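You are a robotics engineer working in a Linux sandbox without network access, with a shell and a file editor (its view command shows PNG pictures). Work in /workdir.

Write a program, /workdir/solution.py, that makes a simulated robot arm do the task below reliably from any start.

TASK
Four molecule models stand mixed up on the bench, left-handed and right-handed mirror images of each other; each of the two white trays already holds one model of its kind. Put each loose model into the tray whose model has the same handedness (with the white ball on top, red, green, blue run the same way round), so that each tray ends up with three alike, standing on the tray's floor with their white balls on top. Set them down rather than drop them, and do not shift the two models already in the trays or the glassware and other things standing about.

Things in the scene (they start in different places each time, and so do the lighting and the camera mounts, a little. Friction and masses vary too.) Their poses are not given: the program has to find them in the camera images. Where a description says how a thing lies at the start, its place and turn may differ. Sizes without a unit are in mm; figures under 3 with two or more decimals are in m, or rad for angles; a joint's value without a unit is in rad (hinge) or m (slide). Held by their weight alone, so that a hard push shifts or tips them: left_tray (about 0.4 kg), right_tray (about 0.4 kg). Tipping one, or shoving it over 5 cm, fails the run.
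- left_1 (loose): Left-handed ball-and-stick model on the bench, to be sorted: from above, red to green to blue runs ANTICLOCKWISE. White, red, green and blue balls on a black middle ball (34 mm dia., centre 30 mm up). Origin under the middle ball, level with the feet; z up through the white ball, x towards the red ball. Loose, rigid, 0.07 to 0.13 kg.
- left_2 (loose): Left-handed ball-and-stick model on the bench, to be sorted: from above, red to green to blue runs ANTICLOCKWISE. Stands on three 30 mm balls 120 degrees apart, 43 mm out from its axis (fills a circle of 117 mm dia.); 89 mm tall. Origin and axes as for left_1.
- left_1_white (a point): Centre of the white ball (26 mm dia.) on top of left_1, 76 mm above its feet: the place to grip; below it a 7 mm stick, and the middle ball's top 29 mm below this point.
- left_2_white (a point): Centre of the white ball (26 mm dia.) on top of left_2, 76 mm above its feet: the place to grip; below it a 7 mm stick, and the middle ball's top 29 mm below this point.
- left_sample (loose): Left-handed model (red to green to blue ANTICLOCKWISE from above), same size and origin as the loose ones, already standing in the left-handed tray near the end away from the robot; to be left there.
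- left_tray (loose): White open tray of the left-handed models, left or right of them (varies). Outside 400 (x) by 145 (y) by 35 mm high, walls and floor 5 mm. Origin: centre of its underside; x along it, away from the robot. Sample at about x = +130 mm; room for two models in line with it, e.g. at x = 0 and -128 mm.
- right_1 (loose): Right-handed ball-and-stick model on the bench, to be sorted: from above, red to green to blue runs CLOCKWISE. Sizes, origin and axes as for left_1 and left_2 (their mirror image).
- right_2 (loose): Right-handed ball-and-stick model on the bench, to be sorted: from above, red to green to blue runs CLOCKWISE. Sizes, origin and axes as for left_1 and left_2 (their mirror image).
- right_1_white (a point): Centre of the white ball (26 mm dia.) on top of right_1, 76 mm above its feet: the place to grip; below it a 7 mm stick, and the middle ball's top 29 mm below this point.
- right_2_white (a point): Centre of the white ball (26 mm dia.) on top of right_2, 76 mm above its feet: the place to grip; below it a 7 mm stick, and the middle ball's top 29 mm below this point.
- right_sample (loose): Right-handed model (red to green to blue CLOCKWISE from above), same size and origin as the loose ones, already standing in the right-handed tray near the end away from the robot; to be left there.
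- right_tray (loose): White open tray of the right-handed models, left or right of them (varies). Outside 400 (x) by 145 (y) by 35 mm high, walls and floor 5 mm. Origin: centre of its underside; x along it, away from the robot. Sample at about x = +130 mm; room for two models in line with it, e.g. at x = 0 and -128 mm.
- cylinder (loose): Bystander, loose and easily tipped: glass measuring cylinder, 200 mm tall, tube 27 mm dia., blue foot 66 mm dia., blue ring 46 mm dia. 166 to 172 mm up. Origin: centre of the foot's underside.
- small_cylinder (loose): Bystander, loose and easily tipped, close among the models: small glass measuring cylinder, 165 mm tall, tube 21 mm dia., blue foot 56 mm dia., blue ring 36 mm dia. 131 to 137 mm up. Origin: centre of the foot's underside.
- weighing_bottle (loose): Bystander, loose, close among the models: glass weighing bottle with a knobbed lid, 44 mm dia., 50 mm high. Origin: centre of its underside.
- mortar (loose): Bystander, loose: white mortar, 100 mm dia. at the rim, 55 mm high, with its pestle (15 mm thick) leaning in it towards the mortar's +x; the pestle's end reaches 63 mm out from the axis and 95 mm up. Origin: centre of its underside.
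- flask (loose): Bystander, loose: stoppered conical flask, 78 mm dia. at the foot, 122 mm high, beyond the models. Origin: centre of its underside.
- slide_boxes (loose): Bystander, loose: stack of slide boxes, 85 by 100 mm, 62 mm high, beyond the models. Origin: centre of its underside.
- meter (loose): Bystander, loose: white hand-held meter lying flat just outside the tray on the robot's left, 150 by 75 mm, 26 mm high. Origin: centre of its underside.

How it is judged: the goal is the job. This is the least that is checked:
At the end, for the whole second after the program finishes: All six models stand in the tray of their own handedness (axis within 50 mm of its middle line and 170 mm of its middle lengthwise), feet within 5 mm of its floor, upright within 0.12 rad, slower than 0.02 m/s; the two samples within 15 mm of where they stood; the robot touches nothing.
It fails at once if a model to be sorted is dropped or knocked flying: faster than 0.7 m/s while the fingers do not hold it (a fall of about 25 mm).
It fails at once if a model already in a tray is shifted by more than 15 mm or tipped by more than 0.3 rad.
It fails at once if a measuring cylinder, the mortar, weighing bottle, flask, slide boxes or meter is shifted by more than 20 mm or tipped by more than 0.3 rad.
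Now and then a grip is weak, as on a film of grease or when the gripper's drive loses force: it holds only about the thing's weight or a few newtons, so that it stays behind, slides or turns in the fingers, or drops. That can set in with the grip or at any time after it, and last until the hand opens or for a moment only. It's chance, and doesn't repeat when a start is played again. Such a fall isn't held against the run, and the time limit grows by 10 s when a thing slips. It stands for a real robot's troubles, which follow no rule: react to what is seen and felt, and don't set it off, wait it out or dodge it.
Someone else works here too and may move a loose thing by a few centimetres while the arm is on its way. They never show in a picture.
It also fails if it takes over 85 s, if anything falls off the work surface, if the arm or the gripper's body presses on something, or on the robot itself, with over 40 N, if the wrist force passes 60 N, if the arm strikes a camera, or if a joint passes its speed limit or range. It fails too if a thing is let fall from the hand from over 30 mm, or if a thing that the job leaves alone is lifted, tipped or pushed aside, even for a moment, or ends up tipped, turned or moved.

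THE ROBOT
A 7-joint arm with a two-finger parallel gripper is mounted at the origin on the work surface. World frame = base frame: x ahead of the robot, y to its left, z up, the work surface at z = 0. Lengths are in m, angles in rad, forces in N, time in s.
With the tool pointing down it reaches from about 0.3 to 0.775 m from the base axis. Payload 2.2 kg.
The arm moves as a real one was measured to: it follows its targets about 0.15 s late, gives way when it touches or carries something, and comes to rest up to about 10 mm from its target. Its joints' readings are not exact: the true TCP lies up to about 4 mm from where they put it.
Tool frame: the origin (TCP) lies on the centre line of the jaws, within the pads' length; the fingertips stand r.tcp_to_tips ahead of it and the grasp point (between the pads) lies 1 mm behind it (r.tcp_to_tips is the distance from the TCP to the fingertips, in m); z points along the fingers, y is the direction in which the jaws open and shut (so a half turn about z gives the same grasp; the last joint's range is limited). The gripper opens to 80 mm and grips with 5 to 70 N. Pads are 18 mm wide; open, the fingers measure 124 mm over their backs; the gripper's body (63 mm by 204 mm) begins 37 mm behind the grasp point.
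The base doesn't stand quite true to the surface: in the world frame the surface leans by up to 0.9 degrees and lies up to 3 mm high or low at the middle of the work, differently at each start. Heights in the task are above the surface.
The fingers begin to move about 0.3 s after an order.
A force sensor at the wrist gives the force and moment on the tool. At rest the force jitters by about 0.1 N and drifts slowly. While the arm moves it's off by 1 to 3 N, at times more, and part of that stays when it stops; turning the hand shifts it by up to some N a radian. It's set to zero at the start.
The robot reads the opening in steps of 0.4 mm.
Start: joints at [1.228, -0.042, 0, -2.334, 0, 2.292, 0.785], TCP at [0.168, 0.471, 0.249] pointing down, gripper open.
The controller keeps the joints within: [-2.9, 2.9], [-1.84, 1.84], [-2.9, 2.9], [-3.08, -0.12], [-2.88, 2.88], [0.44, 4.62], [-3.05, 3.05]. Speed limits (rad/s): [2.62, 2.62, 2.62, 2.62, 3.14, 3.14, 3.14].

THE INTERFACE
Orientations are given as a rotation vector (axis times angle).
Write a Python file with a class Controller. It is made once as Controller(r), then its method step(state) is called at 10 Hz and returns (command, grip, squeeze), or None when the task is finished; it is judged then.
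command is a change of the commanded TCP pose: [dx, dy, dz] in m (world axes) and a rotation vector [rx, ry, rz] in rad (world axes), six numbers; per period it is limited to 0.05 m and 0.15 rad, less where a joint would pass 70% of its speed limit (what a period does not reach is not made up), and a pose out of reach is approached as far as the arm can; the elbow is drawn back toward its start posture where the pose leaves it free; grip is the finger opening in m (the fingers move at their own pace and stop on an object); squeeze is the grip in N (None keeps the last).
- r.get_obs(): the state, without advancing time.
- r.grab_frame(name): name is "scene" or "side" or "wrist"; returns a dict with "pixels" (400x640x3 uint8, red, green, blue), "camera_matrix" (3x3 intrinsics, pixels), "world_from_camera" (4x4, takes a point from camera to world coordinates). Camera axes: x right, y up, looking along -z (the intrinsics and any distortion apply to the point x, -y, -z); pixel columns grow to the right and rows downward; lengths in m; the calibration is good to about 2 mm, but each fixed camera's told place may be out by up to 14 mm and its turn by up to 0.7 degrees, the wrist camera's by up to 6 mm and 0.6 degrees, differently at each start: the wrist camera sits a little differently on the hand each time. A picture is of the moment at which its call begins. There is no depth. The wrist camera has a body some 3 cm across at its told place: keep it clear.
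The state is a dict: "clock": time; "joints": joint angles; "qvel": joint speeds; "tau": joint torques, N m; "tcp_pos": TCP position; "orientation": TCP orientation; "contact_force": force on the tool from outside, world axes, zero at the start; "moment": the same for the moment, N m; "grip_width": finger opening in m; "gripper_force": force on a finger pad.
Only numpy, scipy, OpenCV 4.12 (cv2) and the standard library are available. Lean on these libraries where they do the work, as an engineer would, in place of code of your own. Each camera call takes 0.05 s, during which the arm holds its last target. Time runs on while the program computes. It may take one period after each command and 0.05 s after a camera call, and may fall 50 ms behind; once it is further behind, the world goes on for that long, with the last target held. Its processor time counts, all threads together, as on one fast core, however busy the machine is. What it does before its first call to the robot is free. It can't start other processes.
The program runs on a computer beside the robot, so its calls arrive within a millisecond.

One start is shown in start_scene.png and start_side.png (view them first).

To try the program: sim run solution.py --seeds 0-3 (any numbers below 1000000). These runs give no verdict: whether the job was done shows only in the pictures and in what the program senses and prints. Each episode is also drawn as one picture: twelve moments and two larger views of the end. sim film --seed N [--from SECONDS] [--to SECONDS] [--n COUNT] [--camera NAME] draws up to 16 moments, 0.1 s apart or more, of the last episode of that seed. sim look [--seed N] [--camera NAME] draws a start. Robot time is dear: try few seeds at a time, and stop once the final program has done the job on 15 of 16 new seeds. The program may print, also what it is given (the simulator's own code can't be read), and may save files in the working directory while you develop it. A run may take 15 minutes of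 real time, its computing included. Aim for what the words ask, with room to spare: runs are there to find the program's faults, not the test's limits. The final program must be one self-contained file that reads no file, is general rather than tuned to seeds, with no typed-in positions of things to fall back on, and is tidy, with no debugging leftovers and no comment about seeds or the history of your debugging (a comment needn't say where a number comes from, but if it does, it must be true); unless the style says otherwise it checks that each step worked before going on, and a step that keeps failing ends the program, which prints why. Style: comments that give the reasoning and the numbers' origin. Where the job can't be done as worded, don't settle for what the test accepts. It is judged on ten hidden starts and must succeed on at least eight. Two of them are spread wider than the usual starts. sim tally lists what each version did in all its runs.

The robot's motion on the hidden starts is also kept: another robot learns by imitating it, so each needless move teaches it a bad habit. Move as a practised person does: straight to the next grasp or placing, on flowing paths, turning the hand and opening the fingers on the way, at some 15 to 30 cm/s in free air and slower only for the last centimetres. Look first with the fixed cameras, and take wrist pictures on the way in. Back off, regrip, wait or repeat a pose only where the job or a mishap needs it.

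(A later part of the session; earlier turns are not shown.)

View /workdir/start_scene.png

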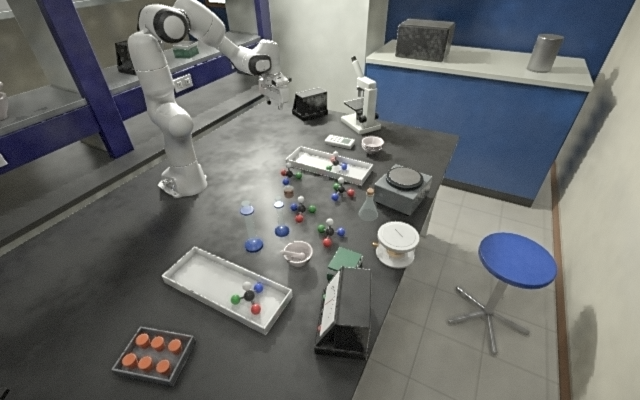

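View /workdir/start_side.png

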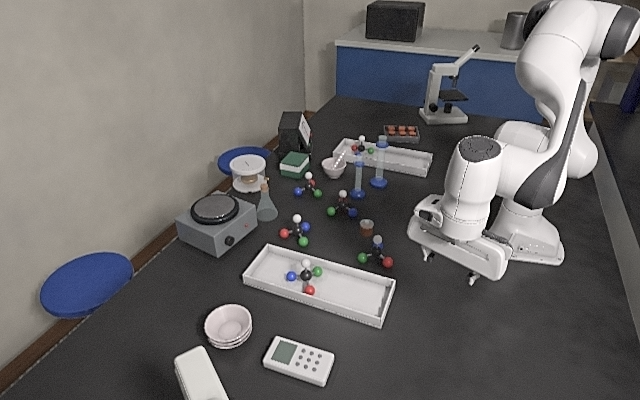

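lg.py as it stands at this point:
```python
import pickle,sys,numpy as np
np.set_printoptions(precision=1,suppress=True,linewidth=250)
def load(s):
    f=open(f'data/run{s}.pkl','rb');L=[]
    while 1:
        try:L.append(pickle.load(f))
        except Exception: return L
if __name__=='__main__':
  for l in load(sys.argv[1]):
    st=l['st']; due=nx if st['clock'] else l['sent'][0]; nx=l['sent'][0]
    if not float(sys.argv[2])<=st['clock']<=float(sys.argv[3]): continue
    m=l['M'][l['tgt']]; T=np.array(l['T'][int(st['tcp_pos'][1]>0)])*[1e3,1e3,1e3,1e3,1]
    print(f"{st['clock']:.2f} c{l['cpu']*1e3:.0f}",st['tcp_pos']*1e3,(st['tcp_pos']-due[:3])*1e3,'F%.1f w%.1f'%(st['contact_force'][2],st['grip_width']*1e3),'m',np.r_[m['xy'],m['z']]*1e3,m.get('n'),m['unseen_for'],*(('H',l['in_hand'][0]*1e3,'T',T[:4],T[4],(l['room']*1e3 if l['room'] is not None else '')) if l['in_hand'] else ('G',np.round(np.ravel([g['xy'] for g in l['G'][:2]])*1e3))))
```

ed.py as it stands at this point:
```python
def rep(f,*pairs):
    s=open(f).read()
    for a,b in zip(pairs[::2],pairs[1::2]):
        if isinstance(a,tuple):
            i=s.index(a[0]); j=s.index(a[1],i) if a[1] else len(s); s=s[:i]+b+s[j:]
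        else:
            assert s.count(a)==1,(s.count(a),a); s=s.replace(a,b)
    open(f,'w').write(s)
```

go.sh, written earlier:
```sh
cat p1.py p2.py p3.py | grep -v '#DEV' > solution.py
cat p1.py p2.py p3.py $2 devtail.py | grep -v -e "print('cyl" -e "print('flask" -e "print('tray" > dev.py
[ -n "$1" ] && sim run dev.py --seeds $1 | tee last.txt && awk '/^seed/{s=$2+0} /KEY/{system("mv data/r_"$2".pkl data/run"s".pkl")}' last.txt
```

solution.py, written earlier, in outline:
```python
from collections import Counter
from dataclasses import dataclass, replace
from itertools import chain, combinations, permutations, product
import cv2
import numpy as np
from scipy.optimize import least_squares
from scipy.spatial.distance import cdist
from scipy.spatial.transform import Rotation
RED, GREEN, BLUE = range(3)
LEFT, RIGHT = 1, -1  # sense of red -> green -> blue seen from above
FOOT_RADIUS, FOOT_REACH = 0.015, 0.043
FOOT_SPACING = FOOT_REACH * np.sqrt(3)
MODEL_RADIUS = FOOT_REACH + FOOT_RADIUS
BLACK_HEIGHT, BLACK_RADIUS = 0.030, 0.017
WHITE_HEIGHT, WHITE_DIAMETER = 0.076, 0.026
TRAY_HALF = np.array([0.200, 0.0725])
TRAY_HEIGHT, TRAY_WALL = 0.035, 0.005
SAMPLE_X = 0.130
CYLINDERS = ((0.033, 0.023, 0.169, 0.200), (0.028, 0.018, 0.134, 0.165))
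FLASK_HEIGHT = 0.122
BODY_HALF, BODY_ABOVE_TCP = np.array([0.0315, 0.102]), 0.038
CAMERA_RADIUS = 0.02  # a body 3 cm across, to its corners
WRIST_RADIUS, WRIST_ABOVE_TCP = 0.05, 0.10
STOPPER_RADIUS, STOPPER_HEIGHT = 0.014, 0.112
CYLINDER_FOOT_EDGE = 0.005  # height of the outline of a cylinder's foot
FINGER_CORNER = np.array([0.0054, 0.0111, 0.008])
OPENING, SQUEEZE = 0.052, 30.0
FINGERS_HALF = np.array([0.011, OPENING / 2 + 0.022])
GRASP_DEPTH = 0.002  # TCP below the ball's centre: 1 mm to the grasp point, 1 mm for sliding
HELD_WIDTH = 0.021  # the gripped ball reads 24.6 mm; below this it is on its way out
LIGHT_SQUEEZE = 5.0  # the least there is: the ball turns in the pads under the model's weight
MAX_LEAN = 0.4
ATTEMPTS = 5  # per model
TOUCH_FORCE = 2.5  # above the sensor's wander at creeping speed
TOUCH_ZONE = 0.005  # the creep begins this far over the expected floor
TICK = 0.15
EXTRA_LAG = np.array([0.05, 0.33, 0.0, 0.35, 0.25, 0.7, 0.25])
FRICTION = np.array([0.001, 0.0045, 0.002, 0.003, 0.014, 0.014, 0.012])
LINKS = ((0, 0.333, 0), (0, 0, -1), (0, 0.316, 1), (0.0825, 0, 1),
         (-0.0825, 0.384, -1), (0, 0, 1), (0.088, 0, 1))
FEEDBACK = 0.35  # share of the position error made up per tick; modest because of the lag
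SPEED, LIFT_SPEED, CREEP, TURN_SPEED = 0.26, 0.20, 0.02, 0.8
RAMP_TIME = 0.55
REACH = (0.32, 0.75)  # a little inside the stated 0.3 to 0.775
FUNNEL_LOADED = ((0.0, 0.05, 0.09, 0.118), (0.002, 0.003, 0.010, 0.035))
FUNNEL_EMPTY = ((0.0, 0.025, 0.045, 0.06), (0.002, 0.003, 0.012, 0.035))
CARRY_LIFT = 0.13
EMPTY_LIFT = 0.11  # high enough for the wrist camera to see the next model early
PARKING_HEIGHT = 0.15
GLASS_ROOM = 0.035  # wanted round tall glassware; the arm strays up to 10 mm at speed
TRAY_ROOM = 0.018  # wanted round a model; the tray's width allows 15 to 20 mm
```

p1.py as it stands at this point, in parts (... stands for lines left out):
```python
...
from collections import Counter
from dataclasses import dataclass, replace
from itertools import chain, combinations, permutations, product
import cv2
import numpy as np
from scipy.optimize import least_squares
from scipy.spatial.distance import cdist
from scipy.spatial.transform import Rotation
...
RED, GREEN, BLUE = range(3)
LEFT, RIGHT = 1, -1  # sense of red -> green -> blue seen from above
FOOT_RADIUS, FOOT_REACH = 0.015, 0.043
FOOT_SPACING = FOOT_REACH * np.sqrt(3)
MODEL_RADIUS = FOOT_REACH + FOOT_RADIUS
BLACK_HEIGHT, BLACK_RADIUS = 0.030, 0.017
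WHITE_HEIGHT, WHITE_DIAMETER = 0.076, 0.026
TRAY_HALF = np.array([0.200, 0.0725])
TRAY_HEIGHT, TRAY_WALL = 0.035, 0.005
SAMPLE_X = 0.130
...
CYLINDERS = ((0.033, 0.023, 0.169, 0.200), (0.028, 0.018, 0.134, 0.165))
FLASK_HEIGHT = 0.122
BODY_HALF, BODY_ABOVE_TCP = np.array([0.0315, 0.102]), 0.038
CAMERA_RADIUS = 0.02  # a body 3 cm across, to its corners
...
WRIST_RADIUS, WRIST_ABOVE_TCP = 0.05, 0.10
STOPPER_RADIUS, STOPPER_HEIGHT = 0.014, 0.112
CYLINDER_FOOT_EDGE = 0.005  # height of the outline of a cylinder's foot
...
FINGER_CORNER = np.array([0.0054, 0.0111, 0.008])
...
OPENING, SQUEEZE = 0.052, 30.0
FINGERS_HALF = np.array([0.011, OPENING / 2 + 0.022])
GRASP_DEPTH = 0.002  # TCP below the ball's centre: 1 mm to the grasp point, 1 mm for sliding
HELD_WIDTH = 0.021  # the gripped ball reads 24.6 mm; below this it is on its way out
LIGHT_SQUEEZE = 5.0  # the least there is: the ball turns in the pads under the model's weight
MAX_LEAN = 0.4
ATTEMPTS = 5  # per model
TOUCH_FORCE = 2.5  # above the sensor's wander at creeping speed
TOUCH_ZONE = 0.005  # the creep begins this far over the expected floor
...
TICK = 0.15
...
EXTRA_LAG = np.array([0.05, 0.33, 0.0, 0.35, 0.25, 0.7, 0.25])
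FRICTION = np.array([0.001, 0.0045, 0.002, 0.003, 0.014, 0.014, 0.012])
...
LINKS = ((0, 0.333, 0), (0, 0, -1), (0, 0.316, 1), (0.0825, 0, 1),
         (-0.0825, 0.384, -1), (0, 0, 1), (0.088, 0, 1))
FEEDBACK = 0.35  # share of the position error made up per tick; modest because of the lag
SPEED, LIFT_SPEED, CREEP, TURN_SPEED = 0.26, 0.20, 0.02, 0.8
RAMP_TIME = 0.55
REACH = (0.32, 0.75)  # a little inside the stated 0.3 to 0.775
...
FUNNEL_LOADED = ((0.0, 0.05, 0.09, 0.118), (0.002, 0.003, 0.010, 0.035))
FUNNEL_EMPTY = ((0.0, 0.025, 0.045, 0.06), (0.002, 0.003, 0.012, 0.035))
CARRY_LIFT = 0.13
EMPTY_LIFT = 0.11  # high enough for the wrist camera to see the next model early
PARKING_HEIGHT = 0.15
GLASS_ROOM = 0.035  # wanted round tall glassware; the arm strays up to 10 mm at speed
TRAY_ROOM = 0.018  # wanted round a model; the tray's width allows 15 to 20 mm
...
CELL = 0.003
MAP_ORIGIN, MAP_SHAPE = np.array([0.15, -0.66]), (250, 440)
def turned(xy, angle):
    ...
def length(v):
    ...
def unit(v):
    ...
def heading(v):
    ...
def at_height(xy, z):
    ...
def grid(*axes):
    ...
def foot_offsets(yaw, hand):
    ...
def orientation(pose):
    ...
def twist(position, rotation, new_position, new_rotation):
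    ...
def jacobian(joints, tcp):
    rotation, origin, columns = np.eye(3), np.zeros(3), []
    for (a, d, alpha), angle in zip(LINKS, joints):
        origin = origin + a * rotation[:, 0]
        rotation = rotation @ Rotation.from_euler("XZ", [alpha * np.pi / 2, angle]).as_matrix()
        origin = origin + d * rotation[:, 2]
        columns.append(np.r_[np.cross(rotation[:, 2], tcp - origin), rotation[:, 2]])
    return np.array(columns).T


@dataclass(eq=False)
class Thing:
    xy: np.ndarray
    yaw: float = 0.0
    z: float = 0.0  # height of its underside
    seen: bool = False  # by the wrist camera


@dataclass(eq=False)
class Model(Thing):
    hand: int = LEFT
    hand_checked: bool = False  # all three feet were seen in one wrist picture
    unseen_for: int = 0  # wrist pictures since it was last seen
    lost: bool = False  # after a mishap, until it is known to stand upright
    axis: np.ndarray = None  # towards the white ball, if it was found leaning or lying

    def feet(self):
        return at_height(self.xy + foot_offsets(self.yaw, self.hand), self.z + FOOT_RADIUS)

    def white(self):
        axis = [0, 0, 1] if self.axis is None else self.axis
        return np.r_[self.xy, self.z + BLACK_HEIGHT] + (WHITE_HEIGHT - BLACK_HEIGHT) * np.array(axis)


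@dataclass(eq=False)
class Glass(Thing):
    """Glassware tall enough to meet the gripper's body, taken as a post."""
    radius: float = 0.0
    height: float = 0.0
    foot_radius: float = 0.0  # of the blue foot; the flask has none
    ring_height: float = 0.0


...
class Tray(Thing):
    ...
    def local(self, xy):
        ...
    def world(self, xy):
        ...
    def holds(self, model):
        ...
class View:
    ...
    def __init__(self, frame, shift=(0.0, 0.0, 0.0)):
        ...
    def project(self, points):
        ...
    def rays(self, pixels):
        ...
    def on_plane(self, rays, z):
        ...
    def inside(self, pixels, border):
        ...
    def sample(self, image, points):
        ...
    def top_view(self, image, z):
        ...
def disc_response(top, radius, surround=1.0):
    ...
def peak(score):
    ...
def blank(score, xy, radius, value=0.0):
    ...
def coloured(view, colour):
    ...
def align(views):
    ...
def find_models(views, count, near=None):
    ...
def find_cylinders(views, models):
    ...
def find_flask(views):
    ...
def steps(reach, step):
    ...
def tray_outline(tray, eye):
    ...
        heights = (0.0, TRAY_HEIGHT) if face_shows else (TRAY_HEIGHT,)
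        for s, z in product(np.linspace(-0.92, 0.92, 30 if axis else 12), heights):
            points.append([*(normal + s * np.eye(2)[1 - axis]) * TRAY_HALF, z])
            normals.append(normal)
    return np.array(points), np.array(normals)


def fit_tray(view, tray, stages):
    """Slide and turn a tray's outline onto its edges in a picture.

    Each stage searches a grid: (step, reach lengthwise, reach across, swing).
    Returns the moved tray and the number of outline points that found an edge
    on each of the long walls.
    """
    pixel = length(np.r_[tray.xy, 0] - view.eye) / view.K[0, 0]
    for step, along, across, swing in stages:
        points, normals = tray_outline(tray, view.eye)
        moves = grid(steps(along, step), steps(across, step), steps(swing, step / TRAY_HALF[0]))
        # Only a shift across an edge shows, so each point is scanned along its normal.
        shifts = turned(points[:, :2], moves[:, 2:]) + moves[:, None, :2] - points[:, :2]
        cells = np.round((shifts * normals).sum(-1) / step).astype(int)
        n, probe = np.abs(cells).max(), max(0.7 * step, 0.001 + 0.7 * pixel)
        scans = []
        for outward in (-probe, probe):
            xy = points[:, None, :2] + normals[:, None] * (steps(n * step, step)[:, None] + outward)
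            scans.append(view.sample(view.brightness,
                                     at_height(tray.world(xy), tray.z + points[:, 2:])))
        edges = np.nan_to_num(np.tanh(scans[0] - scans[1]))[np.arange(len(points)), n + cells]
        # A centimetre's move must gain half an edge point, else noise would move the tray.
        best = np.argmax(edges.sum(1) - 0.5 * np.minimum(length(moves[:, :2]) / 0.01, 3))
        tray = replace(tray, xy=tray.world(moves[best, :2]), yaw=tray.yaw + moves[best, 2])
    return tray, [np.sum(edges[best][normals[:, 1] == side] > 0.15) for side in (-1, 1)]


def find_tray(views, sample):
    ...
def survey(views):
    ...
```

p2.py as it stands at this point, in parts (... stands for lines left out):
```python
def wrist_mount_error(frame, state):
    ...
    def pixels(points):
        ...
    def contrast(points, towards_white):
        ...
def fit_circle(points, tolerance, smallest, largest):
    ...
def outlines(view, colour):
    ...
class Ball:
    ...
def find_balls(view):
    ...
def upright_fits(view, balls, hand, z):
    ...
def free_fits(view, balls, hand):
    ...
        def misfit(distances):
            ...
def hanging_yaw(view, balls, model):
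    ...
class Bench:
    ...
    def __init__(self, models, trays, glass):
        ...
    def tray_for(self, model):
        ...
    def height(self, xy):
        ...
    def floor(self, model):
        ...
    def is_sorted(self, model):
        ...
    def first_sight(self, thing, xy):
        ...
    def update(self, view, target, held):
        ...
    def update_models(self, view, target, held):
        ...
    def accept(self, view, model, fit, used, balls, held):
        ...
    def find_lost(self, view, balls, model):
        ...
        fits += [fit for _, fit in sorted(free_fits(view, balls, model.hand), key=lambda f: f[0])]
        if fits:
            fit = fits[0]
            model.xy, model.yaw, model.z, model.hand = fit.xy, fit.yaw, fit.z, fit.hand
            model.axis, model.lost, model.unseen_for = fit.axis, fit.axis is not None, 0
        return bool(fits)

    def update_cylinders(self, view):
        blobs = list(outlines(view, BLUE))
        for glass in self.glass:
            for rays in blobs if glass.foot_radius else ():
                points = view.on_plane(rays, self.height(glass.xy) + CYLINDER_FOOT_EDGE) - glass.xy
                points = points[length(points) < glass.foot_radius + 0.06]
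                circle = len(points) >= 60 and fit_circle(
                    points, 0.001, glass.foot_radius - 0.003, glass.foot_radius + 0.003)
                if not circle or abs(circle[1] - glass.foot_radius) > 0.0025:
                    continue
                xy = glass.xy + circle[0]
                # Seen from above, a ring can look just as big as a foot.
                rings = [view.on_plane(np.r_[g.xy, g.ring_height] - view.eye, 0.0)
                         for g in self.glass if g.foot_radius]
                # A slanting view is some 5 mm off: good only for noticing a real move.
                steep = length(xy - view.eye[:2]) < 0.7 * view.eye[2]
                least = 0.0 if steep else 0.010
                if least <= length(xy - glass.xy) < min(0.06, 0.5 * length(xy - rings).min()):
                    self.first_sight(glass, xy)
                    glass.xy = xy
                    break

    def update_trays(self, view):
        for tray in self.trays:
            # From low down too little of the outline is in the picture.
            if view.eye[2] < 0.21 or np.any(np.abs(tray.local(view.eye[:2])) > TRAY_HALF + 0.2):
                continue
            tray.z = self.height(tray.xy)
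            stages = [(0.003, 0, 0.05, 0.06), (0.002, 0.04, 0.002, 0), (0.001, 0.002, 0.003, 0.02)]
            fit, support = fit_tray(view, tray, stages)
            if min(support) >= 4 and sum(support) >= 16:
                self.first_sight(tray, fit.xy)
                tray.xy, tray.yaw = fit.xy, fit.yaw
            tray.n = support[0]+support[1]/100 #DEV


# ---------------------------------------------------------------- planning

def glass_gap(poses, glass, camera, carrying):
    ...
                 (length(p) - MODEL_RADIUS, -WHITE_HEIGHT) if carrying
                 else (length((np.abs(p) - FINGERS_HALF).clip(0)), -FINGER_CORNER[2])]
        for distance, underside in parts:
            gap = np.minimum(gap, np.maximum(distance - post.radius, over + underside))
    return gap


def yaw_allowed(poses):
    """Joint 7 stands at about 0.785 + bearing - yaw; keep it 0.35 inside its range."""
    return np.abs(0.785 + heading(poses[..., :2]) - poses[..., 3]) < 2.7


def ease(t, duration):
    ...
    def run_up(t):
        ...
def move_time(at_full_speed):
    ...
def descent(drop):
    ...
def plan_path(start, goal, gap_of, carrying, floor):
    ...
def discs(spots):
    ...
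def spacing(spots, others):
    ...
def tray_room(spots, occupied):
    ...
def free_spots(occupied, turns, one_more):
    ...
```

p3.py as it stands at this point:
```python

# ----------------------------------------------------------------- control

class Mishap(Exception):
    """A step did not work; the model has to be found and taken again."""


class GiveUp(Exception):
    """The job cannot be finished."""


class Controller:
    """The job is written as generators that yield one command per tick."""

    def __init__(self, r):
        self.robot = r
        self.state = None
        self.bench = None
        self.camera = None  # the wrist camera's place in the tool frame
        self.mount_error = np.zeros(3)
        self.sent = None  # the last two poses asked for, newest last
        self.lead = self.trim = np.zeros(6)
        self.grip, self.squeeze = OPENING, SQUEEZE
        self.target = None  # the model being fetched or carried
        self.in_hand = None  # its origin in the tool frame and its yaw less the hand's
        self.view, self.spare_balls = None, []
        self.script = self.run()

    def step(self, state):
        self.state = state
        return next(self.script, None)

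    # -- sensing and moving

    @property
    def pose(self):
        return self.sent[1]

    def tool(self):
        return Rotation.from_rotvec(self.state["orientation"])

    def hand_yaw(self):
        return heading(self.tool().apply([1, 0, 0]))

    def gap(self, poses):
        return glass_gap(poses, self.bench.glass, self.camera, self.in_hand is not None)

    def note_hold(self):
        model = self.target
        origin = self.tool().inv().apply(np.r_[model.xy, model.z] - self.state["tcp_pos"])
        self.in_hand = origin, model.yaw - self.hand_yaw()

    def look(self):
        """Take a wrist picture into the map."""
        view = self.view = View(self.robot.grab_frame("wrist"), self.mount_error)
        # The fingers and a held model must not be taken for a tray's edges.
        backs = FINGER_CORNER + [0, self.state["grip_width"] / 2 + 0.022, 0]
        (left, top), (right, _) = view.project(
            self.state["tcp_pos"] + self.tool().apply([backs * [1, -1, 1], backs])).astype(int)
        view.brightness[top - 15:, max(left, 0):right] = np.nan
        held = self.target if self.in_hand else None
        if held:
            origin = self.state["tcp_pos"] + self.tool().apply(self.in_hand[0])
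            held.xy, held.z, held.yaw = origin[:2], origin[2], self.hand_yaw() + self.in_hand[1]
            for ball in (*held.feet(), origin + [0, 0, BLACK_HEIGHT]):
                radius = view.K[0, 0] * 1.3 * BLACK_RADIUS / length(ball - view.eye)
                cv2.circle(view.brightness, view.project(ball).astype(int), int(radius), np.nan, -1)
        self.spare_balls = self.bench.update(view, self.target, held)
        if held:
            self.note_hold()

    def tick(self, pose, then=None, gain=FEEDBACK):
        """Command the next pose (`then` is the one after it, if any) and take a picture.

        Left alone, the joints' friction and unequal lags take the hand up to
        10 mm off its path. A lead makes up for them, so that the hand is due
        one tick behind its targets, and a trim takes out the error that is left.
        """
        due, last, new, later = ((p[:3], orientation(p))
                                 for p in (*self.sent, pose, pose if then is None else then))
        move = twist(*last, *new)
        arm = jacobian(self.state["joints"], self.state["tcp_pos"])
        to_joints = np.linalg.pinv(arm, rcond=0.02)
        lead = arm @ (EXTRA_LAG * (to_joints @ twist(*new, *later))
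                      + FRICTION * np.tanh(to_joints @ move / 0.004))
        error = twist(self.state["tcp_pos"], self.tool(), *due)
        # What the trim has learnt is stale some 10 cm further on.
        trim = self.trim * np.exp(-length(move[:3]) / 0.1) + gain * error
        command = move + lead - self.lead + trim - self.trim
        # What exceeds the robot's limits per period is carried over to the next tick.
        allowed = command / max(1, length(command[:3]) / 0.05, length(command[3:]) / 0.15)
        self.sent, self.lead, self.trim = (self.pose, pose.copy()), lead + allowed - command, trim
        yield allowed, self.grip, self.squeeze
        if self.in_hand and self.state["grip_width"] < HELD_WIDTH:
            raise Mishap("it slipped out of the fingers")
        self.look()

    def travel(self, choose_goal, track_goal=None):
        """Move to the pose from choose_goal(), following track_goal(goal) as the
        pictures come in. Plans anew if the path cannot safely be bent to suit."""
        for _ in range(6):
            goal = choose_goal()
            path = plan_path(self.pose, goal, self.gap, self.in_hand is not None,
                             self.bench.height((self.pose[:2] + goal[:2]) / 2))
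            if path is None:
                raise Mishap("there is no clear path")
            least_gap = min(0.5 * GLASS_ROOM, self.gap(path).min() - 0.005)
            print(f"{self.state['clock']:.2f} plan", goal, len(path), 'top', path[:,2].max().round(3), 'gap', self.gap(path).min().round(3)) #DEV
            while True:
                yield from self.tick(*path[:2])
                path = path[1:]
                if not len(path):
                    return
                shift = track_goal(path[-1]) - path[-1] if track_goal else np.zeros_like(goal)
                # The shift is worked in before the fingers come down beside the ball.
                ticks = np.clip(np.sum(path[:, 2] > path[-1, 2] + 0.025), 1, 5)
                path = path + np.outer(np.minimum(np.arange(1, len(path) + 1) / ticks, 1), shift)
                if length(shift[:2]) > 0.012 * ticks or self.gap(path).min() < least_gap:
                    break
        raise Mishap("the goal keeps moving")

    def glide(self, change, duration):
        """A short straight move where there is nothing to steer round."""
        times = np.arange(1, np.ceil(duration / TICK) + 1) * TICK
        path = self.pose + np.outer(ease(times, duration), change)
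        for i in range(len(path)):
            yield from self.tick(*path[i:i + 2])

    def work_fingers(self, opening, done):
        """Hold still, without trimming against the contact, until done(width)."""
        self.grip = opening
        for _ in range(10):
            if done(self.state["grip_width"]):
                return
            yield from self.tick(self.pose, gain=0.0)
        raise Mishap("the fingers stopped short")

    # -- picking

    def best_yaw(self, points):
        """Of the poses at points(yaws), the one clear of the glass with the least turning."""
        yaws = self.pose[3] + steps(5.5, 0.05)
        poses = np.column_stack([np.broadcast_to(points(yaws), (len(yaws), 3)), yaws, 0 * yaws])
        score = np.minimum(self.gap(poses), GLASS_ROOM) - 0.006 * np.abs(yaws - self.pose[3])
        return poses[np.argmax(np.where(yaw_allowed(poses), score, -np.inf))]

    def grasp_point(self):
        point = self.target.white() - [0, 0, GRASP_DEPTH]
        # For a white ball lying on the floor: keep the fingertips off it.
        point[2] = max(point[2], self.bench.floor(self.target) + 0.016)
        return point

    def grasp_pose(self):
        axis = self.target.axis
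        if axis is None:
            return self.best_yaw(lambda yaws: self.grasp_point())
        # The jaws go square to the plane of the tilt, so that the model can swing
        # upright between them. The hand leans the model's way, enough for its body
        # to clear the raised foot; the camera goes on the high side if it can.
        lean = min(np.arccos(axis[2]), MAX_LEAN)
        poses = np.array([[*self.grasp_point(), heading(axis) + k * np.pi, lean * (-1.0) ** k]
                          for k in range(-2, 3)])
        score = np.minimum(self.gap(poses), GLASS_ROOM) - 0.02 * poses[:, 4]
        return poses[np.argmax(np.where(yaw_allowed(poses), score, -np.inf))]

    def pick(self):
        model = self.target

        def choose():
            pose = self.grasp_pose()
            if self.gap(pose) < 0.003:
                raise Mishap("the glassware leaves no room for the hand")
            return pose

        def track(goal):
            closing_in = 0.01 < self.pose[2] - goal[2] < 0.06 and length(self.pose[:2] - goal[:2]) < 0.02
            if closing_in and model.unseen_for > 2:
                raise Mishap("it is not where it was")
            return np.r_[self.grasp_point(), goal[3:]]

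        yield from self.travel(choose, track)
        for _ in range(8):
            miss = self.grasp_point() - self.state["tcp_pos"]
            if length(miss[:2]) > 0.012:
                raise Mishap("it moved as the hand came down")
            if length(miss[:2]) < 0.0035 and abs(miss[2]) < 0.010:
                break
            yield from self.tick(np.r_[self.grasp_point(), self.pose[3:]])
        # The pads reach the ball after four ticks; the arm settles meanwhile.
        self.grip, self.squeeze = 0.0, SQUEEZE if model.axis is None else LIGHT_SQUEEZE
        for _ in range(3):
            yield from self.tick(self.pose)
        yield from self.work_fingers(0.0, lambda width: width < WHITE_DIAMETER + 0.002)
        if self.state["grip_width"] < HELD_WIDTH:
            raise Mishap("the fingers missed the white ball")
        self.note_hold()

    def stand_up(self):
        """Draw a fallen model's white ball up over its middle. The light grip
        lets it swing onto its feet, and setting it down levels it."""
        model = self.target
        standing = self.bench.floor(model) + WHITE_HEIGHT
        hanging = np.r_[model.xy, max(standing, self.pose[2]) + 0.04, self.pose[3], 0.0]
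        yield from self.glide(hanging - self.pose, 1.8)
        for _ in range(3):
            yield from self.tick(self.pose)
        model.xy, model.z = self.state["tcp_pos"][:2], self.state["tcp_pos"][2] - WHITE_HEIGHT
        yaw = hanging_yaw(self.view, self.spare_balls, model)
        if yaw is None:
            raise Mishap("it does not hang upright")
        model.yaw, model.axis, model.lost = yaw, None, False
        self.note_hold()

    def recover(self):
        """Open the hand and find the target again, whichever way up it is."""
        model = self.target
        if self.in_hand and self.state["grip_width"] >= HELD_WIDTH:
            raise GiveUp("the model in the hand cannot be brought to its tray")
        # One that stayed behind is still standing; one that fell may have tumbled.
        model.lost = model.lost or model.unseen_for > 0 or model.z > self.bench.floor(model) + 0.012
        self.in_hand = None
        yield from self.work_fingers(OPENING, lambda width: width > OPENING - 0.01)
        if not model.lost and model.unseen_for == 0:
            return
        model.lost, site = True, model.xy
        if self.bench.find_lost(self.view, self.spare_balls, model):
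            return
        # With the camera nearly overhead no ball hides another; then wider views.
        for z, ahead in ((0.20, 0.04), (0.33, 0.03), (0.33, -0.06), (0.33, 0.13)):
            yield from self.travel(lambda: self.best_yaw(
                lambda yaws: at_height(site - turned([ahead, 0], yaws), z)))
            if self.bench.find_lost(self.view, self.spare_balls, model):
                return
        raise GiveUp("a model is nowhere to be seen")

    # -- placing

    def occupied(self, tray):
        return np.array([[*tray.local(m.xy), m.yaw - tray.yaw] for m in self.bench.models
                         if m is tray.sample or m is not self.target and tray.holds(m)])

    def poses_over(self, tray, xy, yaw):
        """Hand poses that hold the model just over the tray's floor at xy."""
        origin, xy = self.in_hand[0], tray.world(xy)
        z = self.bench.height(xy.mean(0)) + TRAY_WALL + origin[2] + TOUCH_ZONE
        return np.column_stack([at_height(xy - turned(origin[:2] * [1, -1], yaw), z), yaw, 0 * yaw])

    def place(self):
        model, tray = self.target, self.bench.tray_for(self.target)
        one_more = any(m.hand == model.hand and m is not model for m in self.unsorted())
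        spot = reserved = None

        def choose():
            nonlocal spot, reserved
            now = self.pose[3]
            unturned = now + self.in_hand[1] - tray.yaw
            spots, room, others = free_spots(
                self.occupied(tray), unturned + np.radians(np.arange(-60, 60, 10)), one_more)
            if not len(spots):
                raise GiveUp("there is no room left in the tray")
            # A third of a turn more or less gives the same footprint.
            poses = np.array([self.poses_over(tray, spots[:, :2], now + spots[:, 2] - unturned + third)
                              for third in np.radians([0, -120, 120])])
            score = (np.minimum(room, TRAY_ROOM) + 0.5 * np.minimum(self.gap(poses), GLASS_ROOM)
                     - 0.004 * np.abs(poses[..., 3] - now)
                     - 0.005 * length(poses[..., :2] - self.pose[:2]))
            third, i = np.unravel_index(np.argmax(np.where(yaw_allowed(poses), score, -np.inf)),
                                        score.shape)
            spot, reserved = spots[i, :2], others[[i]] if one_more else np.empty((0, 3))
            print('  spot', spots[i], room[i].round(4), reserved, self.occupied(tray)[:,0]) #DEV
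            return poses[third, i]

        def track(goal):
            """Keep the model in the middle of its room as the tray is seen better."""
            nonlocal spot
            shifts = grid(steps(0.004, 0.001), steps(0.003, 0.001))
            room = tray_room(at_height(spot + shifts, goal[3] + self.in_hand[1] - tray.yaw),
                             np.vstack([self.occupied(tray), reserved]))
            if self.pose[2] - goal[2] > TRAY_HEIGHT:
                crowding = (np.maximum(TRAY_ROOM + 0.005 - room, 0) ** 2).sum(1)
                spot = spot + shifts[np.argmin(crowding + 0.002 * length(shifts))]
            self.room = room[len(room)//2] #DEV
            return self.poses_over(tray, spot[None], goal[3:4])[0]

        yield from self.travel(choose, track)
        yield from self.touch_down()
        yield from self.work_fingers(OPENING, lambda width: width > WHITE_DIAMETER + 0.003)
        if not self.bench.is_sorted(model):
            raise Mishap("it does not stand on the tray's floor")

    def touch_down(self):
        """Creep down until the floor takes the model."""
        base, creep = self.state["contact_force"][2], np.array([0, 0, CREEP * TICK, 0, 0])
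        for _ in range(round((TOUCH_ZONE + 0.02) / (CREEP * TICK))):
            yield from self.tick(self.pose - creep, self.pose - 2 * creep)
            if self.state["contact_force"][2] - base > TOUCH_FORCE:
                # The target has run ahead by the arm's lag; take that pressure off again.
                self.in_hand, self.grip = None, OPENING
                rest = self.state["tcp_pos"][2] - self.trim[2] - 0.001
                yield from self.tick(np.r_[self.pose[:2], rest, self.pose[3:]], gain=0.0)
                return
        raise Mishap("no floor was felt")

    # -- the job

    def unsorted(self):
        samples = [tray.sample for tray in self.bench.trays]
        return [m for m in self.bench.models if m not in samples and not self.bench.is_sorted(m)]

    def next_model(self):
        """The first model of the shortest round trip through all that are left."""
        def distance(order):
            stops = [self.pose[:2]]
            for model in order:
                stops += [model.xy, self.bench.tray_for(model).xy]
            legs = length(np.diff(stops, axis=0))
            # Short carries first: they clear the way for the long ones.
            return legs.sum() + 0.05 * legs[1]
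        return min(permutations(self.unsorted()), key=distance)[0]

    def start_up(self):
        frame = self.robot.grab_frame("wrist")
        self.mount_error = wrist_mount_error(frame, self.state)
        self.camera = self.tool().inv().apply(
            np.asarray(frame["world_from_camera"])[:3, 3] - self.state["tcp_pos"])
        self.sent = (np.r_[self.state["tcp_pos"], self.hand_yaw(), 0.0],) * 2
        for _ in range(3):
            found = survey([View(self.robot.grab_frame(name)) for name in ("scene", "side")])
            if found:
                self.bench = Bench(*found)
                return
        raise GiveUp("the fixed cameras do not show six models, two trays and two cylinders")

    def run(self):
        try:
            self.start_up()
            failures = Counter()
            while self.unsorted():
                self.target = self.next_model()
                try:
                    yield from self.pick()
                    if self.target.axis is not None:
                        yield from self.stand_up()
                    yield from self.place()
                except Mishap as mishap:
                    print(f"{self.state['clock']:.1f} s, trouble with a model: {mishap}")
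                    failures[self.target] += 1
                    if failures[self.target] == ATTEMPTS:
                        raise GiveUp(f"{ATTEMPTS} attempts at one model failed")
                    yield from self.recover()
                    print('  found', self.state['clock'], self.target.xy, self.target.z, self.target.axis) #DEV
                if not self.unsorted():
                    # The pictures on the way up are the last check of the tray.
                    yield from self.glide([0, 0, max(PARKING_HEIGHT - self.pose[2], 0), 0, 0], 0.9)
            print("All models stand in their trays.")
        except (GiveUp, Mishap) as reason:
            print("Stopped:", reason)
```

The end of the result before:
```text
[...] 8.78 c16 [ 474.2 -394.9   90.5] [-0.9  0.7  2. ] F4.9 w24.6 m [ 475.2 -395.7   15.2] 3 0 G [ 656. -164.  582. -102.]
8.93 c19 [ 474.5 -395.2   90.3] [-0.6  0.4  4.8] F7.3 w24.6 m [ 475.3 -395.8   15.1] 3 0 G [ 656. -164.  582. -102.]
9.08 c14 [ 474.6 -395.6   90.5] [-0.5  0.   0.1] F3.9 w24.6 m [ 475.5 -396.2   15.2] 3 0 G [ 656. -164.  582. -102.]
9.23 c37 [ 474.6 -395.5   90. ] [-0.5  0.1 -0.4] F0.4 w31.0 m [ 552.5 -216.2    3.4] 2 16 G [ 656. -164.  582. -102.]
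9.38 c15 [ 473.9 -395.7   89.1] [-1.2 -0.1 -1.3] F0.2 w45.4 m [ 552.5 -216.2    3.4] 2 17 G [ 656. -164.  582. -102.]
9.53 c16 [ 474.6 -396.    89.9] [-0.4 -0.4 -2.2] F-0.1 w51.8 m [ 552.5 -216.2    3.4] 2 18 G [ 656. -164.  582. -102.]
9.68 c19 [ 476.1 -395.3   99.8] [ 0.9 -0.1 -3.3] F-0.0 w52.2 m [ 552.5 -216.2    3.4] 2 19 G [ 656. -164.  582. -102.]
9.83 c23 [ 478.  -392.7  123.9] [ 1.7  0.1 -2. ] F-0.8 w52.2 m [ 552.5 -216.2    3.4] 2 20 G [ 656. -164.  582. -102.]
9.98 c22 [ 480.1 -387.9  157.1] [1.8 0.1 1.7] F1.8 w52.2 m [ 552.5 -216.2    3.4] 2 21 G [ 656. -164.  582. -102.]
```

```bash
cd /workdir; cat > ov.py <<'E'
from lg import *
from solution import *
import re
L=load(sys.argv[1]); ims=[]
dec=lambda f:dict(f,pixels=cv2.imdecode(f['pixels'],1))
me=wrist_mount_error(dec(L[0]['F'][0][1]),L[0]['st'])
for t in sys.argv[2:]:
    l=min(L,key=lambda l:abs(l['st']['clock']-float(t))); f=dec(l['F'][0][1]); im=f['pixels'].copy(); v=View(f,me)
    for T in l['T']:
        if abs(T[1]-v.eye[1])<.3: cv2.polylines(im,[v.project(at_height(np.array(T[:2])+turned(TRAY_HALF*[(1,1),(1,-1),(-1,-1),(-1,1)],T[2]),T[3]+.035)).astype(np.int32)],True,(255,0,255))
    for m in l['M']:
        for p in Model(m['xy'],m['yaw'],m['z'],hand=m['hand']).feet(): cv2.circle(im,v.project(p).astype(int).clip(-9999,9999),4,(255,255,0))
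    for g in l['G']: cv2.circle(im,v.project(np.r_[g['xy'],.005]).astype(int).clip(-9999,9999),6,(255,0,0))
    ims.append(cv2.putText(im,t,(5,20),0,.7,(255,255,0),2))
cv2.imwrite('o.png',np.vstack([np.hstack(ims[i:i+3]) for i in range(0,len(ims),3)])[...,::-1])
E
cat > jumps.py <<'E'
from lg import *
for s in sys.argv[1:]:
    L=load(s); print('seed',s,'cpu max',max(l['cpu'] for l in L[1:]))
    for a,b in zip(L,L[1:]):
        o=[]
        for i,(m,n) in enumerate(zip(a['M']+a['G'],b['M']+b['G'])):
            d=n['xy']-m['xy']
            if n['seen'] and np.linalg.norm(d)>(.006 if m['seen'] else .015) and not(i==a['tgt'] and a['in_hand']): o+=[('M%d'%i if i<6 else 'G%d'%(i-6))+'*'*(i==b['tgt'])+' first'*(not m['seen']),d*1e3,'rel',(b['st']['tcp_pos']-np.r_[n['xy'],0])*1e3]
        for i,(m,n) in enumerate(zip(a['T'],b['T'])):
            d=np.array(n[:2])-m[:2]
            if np.linalg.norm(d)>.008 and n[4]>0: o+=['T%d'%i,d*1e3]
        if o: print('  %.2f'%b['st']['clock'],*o)
E
python3 jumps.py 0 1 2 3 4 5; python3 ov.py 4 6.53 6.83 7.13 7.28 7.43 7.88
```

View /workdir/o.png

```text
seed 0 cpu max 0.10220984000000044
  1.42 G0 first [ 13.8 -19.6] rel [-222.2  153.8  248.4] T1 [ 13.8 -19.6]
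  6.82 T1 [-7.8 11.2]
  14.77 T0 [10.   2.1]
seed 1 cpu max 0.11763054699999964
  17.33 M2* first [-4.6 15.2] rel [ -98.7 -138.4  190.9]
  20.41 G0 [34.3 15.6] rel [   3.9 -107.   180.4]
  20.56 G0 [-8.1 19.8] rel [   9.2 -126.4  211.8]
  20.86 G0 [-10.4  46.1] rel [  17.2 -173.2  268.1]
seed 2 cpu max 0.10955361200000002
  0.53 T1 [ -2.6 -14.9]
  1.43 M4* first [  8.7 -19.1] rel [-230.8  190.2  249.4]
  13.64 M2 [15.2 -9.8] rel [127.4 -17.  175. ]
  25.85 T1 [-28.    1.1]
  30.35 T1 [25. -0.]
seed 3 cpu max 0.052876910000000166
  1.88 M4 first [-6.  22.5] rel [-213.3   56.2  246.5]
  2.02 M3 first [-7.3 16.8] rel [-186.1  250.9  246.8]
  7.28 T0 [ -2.5 -12. ]
  10.43 T0 [-26.   -0.8]
  10.57 T0 [27.   0.8]
  21.98 M4 [-11.9  19.8] rel [-113.1  -79.9  232.5]
seed 4 cpu max 0.06086523399999999
  0.53 T1 [ 13.9 -11.7]
  6.53 T0 [11.8  4.2]
  7.43 T0 [-25.   -1.5]
  9.98 T0 [24.9  1.7]
seed 5 cpu max 0.10674515200000023
  15.74 T0 [-23.    0.2]
  18.59 T0 [25.  -0.4]
```

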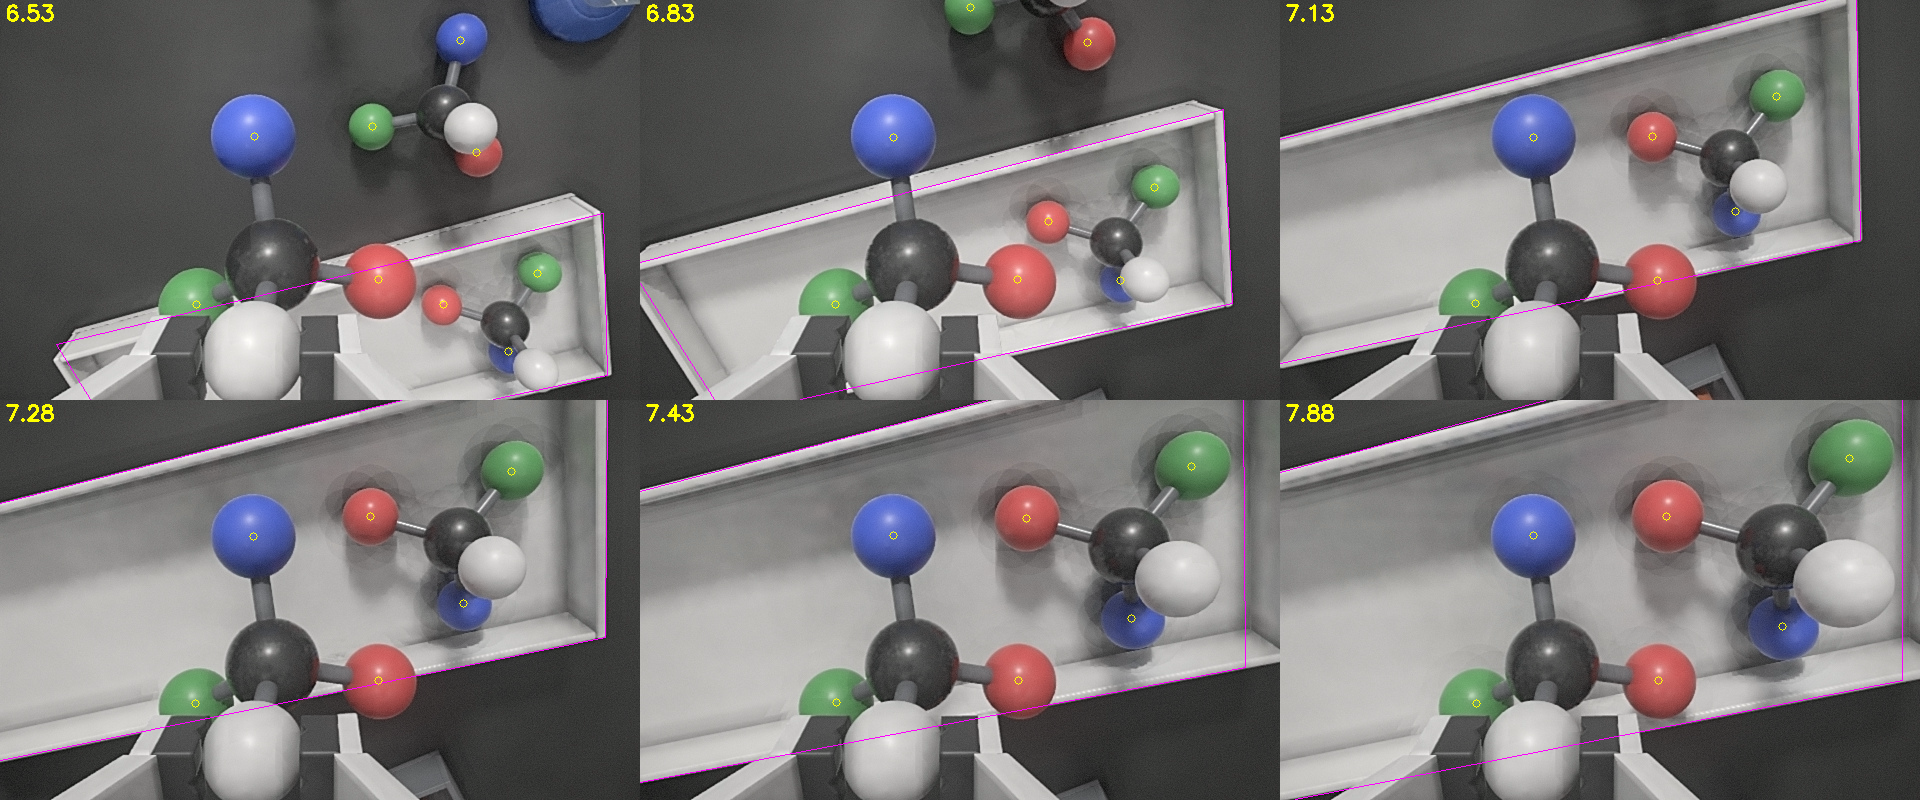

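```bash
cd /workdir; python3 - <<'E'
from ed import rep
rep('p1.py',"def fit_tray(view, tray, stages):","def fit_tray(view, tray, stages, faint=0.0):","    Returns the moved tray","    Brightness steps below `faint` do not count.\n    Returns the moved tray",
'''        edges = np.nan_to_num(np.tanh(scans[0] - scans[1]))[np.arange(len(points)), n + cells]
''','''        contrast = np.tanh(scans[0] - scans[1])
        contrast -= contrast.clip(-faint, faint)
        # An edge expected outside the picture must not latch onto another inside it.
        contrast[np.isnan(contrast[:, n])] = 0
        edges = np.nan_to_num(contrast)[np.arange(len(points)), n + cells]
''',"    ring_height: float = 0.0\n","    ring_height: float = 0.0\n    rumour: tuple = None  # an unconfirmed new place, and where the camera was\n")
rep('p2.py',"            fit, support = fit_tray(view, tray, stages)","            # From above, rim against bench is far stronger than any shadow in the tray.\n            fit, support = fit_tray(view, tray, stages, faint=0.2)",
("    def update_cylinders","    def update_trays"),'''    def update_cylinders(self, view):
        blobs = list(outlines(view, BLUE))
        cylinders = [glass for glass in self.glass if glass.foot_radius]
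        # Being nearer the camera, a ring or a lifted blue ball can look as big as a foot.
        decoys = np.array([np.r_[glass.xy, glass.ring_height] for glass in cylinders]
                          + [model.feet()[BLUE] for model in self.models if model.z > 0.03])
        for glass in cylinders:
            level, radius = self.height(glass.xy) + CYLINDER_FOOT_EDGE, glass.foot_radius
            places = []
            for rays in blobs:
                points = view.on_plane(rays, level) - glass.xy
                points = points[length(points) < radius + 0.06]
                circle = len(points) >= 60 and fit_circle(points, 0.001, radius - 0.003, radius + 0.003)
                if circle and abs(circle[1] - radius) < 0.0025:
                    places.append(glass.xy + circle[0])
            places = [xy for xy in places
                      if length(xy - view.on_plane(decoys - view.eye, level)).min() > 0.025]
            if not places:
                continue
            xy = min(places, key=lambda place: length(place - glass.xy))
            if length(xy - glass.xy) < (0.010 if glass.seen else 0.020):
                # A slanting view is some 5 mm off.
                believed = length(xy - view.eye[:2]) < 0.7 * view.eye[2]
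            else:
                # A real move shows at the same place from two viewpoints.
                believed = (glass.rumour and length(xy - glass.rumour[0]) < 0.005
                            and length(view.eye - glass.rumour[1]) > 0.02)
                glass.rumour = xy, view.eye
            if believed:
                self.first_sight(glass, xy)
                glass.xy = xy

''',"def yaw_allowed",'''def crowding(gap):
    """Cost, in m, of having less room round the glassware than is wanted."""
    return 2 * np.maximum(GLASS_ROOM - gap, 0) ** 2 / GLASS_ROOM


def yaw_allowed''')
rep('p3.py',("    def best_yaw","    def grasp_point"),'''    def best_yaw(self, points, from_yaw):
        """Of the poses at points(yaws), the one clear of the glass with the least
        turning. A half turn is worth it once the gap is down to about 15 mm."""
        yaws = from_yaw + steps(5.5, 0.05)
        poses = np.column_stack([np.broadcast_to(points(yaws), (len(yaws), 3)), yaws, 0 * yaws])
        cost = crowding(self.gap(poses)) + 0.007 * np.abs(yaws - from_yaw)
        return poses[np.argmin(np.where(yaw_allowed(poses), cost, np.inf))]

''',"lambda yaws: self.grasp_point())","lambda yaws: self.grasp_point(), self.pose[3])","yaws), z)))","yaws), z), self.pose[3]))",
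'''        score = np.minimum(self.gap(poses), GLASS_ROOM) - 0.02 * poses[:, 4]
        return poses[np.argmax(np.where(yaw_allowed(poses), score, -np.inf))]''','''        cost = crowding(self.gap(poses)) + 0.03 * poses[:, 4]
        return poses[np.argmin(np.where(yaw_allowed(poses), cost, np.inf))]''',
("            score = (np.minimum(room","            spot, reserved = spots"),'''            # Room comes first; spare room between models, turning and travel break ties.
            spare = np.minimum(spacing(spots, self.occupied(tray)).min(1), 2 * TRAY_ROOM)
            cost = (-np.minimum(room, TRAY_ROOM) + 0.5 * crowding(self.gap(poses)) - 0.03 * spare
                    + 0.004 * np.abs(poses[..., 3] - now)
                    + 0.005 * length(poses[..., :2] - self.pose[:2]))
            third, i = np.unravel_index(np.argmin(np.where(yaw_allowed(poses), cost, np.inf)),
                                        cost.shape)
''',"crowding = (np.max","shortfall = (np.max","argmin(crowding + ","argmin(shortfall + ",
("    def next_model","    def start_up"),'''    def next_model(self):
        """The first model of the round trip with the least travel and turning."""
        def effort(order):
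            stops, yaws = [self.pose[:2]], [self.pose[3]]
            for model in order:
                stops += [model.xy, self.bench.tray_for(model).xy]
                yaws.append(self.best_yaw(lambda _: model.white(), yaws[-1])[3])
            legs = length(np.diff(stops, axis=0))
            # A radian counts as 10 cm. Short carries go first: they clear the way.
            return legs.sum() + 0.1 * np.abs(np.diff(yaws)).sum() + 0.05 * legs[1]

        if self.target in self.unsorted():  # after a mishap the hand is already there
            return self.target
        return min(permutations(self.unsorted()), key=effort)[0]

''')
E
cat > h_drop.py <<'E'

class Controller(Controller):
    n=0; until=-1; last=None
    def step(s,st):
        o=super().step(st)
        if o is None: return o
        if s.in_hand and s.target is not s.last:
            tr=s.bench.tray_for(s.target); y=abs(tr.local(st['tcp_pos'][:2])[1])
            if [y<.17, True, st['tcp_pos'][2]>.10, False][s.n]:
                s.n+=1; s.last=s.target; s.until=st['clock']+.1; print('DROP',st['clock'])
        return (o[0],.04,o[2]) if st['clock']<s.until else o
E
bash go.sh 7-9 h_drop.py | grep -v -e KEY -e spot
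```

```text
seed 7: ran (58.4 s, 0.3 s of it while the program computed)
  peaks (forces smoothed over 0.04 s; joint_speed as a share of its limit): {'wrist_N': 11.54, 'joint_speed': 0.47}
  printed:
    0.00 plan [ 0.468 -0.006  0.074  1.928  0.   ] 22 top 0.248 gap 0.033
    4.45 plan [ 0.375 -0.361  0.082  1.928  0.   ] 22 top 0.232 gap 0.034
    DROP 6.25
    7.0 s, trouble with a model: it slipped out of the fingers
    7.85 plan [ 0.384 -0.379  0.2    1.928  0.   ] 5 top 0.199 gap 0.229
      found 8.6 [ 0.393 -0.445] 0.0037834444341425175 [-0.709 -0.464 -0.531]
    8.60 plan [ 0.361 -0.467  0.016  0.579 -0.4  ] 19 top 0.199 gap 0.237
    12.8 s, trouble with a model: it slipped out of the fingers
    13.65 plan [ 0.359 -0.474  0.2    0.579  0.   ] 9 top 0.2 gap 0.337
      found 15.0 [ 0.398 -0.445] 0.004532710789955693 [-0.648 -0.552 -0.525]
    15.00 plan [ 0.368 -0.47   0.016  0.706 -0.4  ] 12 top 0.2 gap 0.338
    19.80 plan [ 0.447 -0.342  0.087  0.881  0.   ] 14 top 0.2 gap 0.184
    22.80 plan [ 0.495 -0.173  0.077  0.531  0.   ] 14 top 0.181 gap 0.035
    25.65 plan [0.504 0.356 0.089 0.356 0.   ] 29 top 0.233 gap 0.037
    DROP 25.65
    26.4 s, trouble with a model: it slipped out of the fingers
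      found 27.25 [ 0.498 -0.175] 0.0019171620093819852 None
    27.25 plan [ 0.498 -0.175  0.076  0.528  0.   ] 10 top 0.171 gap 0.038
    29.50 plan [0.504 0.356 0.089 0.354 0.   ] 29 top 0.233 gap 0.036
    34.75 plan [0.632 0.168 0.076 0.354 0.   ] 15 top 0.188 gap 0.038
    37.75 plan [0.394 0.337 0.091 0.354 0.   ] 20 top 0.237 gap 0.036
    DROP 38.35
    39.1 s, trouble with a model: it slipped out of the fingers
    39.95 plan [0.54  0.198 0.2   0.354 0.   ] 7 top 0.236 gap 0.104
    41.00 plan [0.549 0.201 0.33  0.354 0.   ] 6 top 0.317 gap 0.102
      found 41.9 [0.616 0.187] 0.008089621042013832 None
    41.90 plan [0.616 0.187 0.082 0.354 0.   ] 14 top 0.317 gap 0.065
    44.75 plan [0.392 0.337 0.091 0.354 0.   ] 19 top 0.236 gap 0.062
    48.50 plan [0.445 0.178 0.082 0.354 0.   ] 14 top 0.185 gap 0.158
    51.35 plan [ 0.358 -0.365  0.082 -0.344 -0.   ] 26 top 0.231 gap 0.078
    All models stand in their trays.
    END 1 [ 0.083 -0.   ] 0.001 176
    END -1 [-0.009  0.01 ] 0.0014 50
    END 1 [-0.042  0.001] 0.0011 0
    END -1 [-0.114 -0.011] 0.0014 32
    END 1 [-0.125 -0.008] 0.0015 0
    END -1 [0.129 0.   ] -0.0081 75
seed 8: stopped at 13.52 s: the force at the wrist passed 60 N (13.52 s, 0.38 s of it while the program computed)
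  peaks (forces smoothed over 0.04 s; joint_speed as a share of its limit): {'wrist_N': 60.11, 'joint_speed': 0.51}; upsets: ['left_1 was moved 16 mm at 2.3 s']
  printed:
    0.00 plan [0.462 0.156 0.074 1.428 0.   ] 19 top 0.248 gap 0.035
    4.00 plan [ 0.359 -0.405  0.085  1.952  0.   ] 30 top 0.324 gap 0.038
    DROP 7.225
    8.0 s, trouble with a model: it slipped out of the fingers
    8.82 plan [ 0.375 -0.436  0.2    1.952  0.   ] 5 top 0.193 gap 0.156
      found 9.575 [ 0.409 -0.454] 0.011168307371357052 [-0.719 -0.591 -0.367]
    9.57 plan [ 0.376 -0.481  0.024  0.688 -0.4  ] 18 top 0.193 gap 0.165
seed 9: ran (49.69 s, 0.44 s of it while the program computed)
  peaks (forces smoothed over 0.04 s; joint_speed as a share of its limit): {'wrist_N': 8.73, 'joint_speed': 0.36}; upsets: ['left_1 was moved 22 mm at 2.0 s']
  printed:
    0.00 plan [0.396 0.264 0.074 1.278 0.   ] 16 top 0.248 gap 0.033
    3.54 plan [0.416 0.389 0.089 0.929 0.   ] 17 top 0.224 gap 0.027
    DROP 3.5417
    4.3 s, trouble with a model: it slipped out of the fingers
      found 5.1417 [0.408 0.231] 0.005753522170841023 None
    5.14 plan [0.408 0.231 0.08  1.406 0.   ] 9 top 0.173 gap 0.034
    7.24 plan [0.415 0.388 0.09  1.057 0.   ] 17 top 0.224 gap 0.034
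    10.69 plan [ 0.429  0.093  0.074 -0.043 -0.   ] 19 top 0.19 gap 0.034
    14.29 plan [0.513 0.411 0.088 0.83  0.   ] 22 top 0.236 gap 0.038
    DROP 14.2917
    15.0 s, trouble with a model: it slipped out of the fingers
      found 15.8917 [0.409 0.084] 0.006588325262529502 None
    15.89 plan [ 0.409  0.084  0.081 -0.019 -0.   ] 9 top 0.174 gap 0.035
    17.99 plan [0.512 0.41  0.09  0.854 0.   ] 21 top 0.236 gap 0.036
    18.6 s, trouble with a model: it slipped out of the fingers
      found 19.4417 [0.409 0.085] 0.0062373634545302295 None
    19.44 plan [ 0.409  0.085  0.08  -0.017 -0.   ] 8 top 0.144 gap 0.035
    21.39 plan [0.512 0.41  0.09  0.855 0.   ] 21 top 0.236 gap 0.035
    25.59 plan [0.651 0.184 0.074 0.905 0.   ] 16 top 0.189 gap 0.036
    28.74 plan [ 0.419 -0.398  0.089  0.731  0.   ] 33 top 0.325 gap 0.02
    DROP 29.4167
    30.2 s, trouble with a model: it slipped out of the fingers
      found 31.0167 [0.687 0.152] 0.005839588727285715 None
    31.02 plan [0.687 0.152 0.08  0.855 0.   ] 13 top 0.292 gap 0.027
    34.02 plan [ 0.455 -0.403  0.087  0.681  0.   ] 33 top 0.325 gap 0.015
    39.94 plan [ 0.533 -0.064  0.078  0.681  0.   ] 18 top 0.191 gap 0.056
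    43.39 plan [ 0.359 -0.373  0.092  0.157  0.   ] 21 top 0.237 gap 0.056
    All models stand in their trays.
    END -1 [ 0.106 -0.016] 0.0027 22
    END -1 [-0.121  0.009] 0.0029 0
    END 1 [-0.022  0.009] 0.0018 142
    END -1 [-0.035 -0.011] 0.0033 0
    END 1 [-0.123 -0.008] 0.0015 143
    END 1 [ 0.087 -0.003] -0.0036 143
seed 7 drawn, picture: /workdir/pics/film_38_7.png
seed 8 drawn, picture: /workdir/pics/film_38_8.png
seed 9 drawn, picture: /workdir/pics/film_38_9.png
3 run
```

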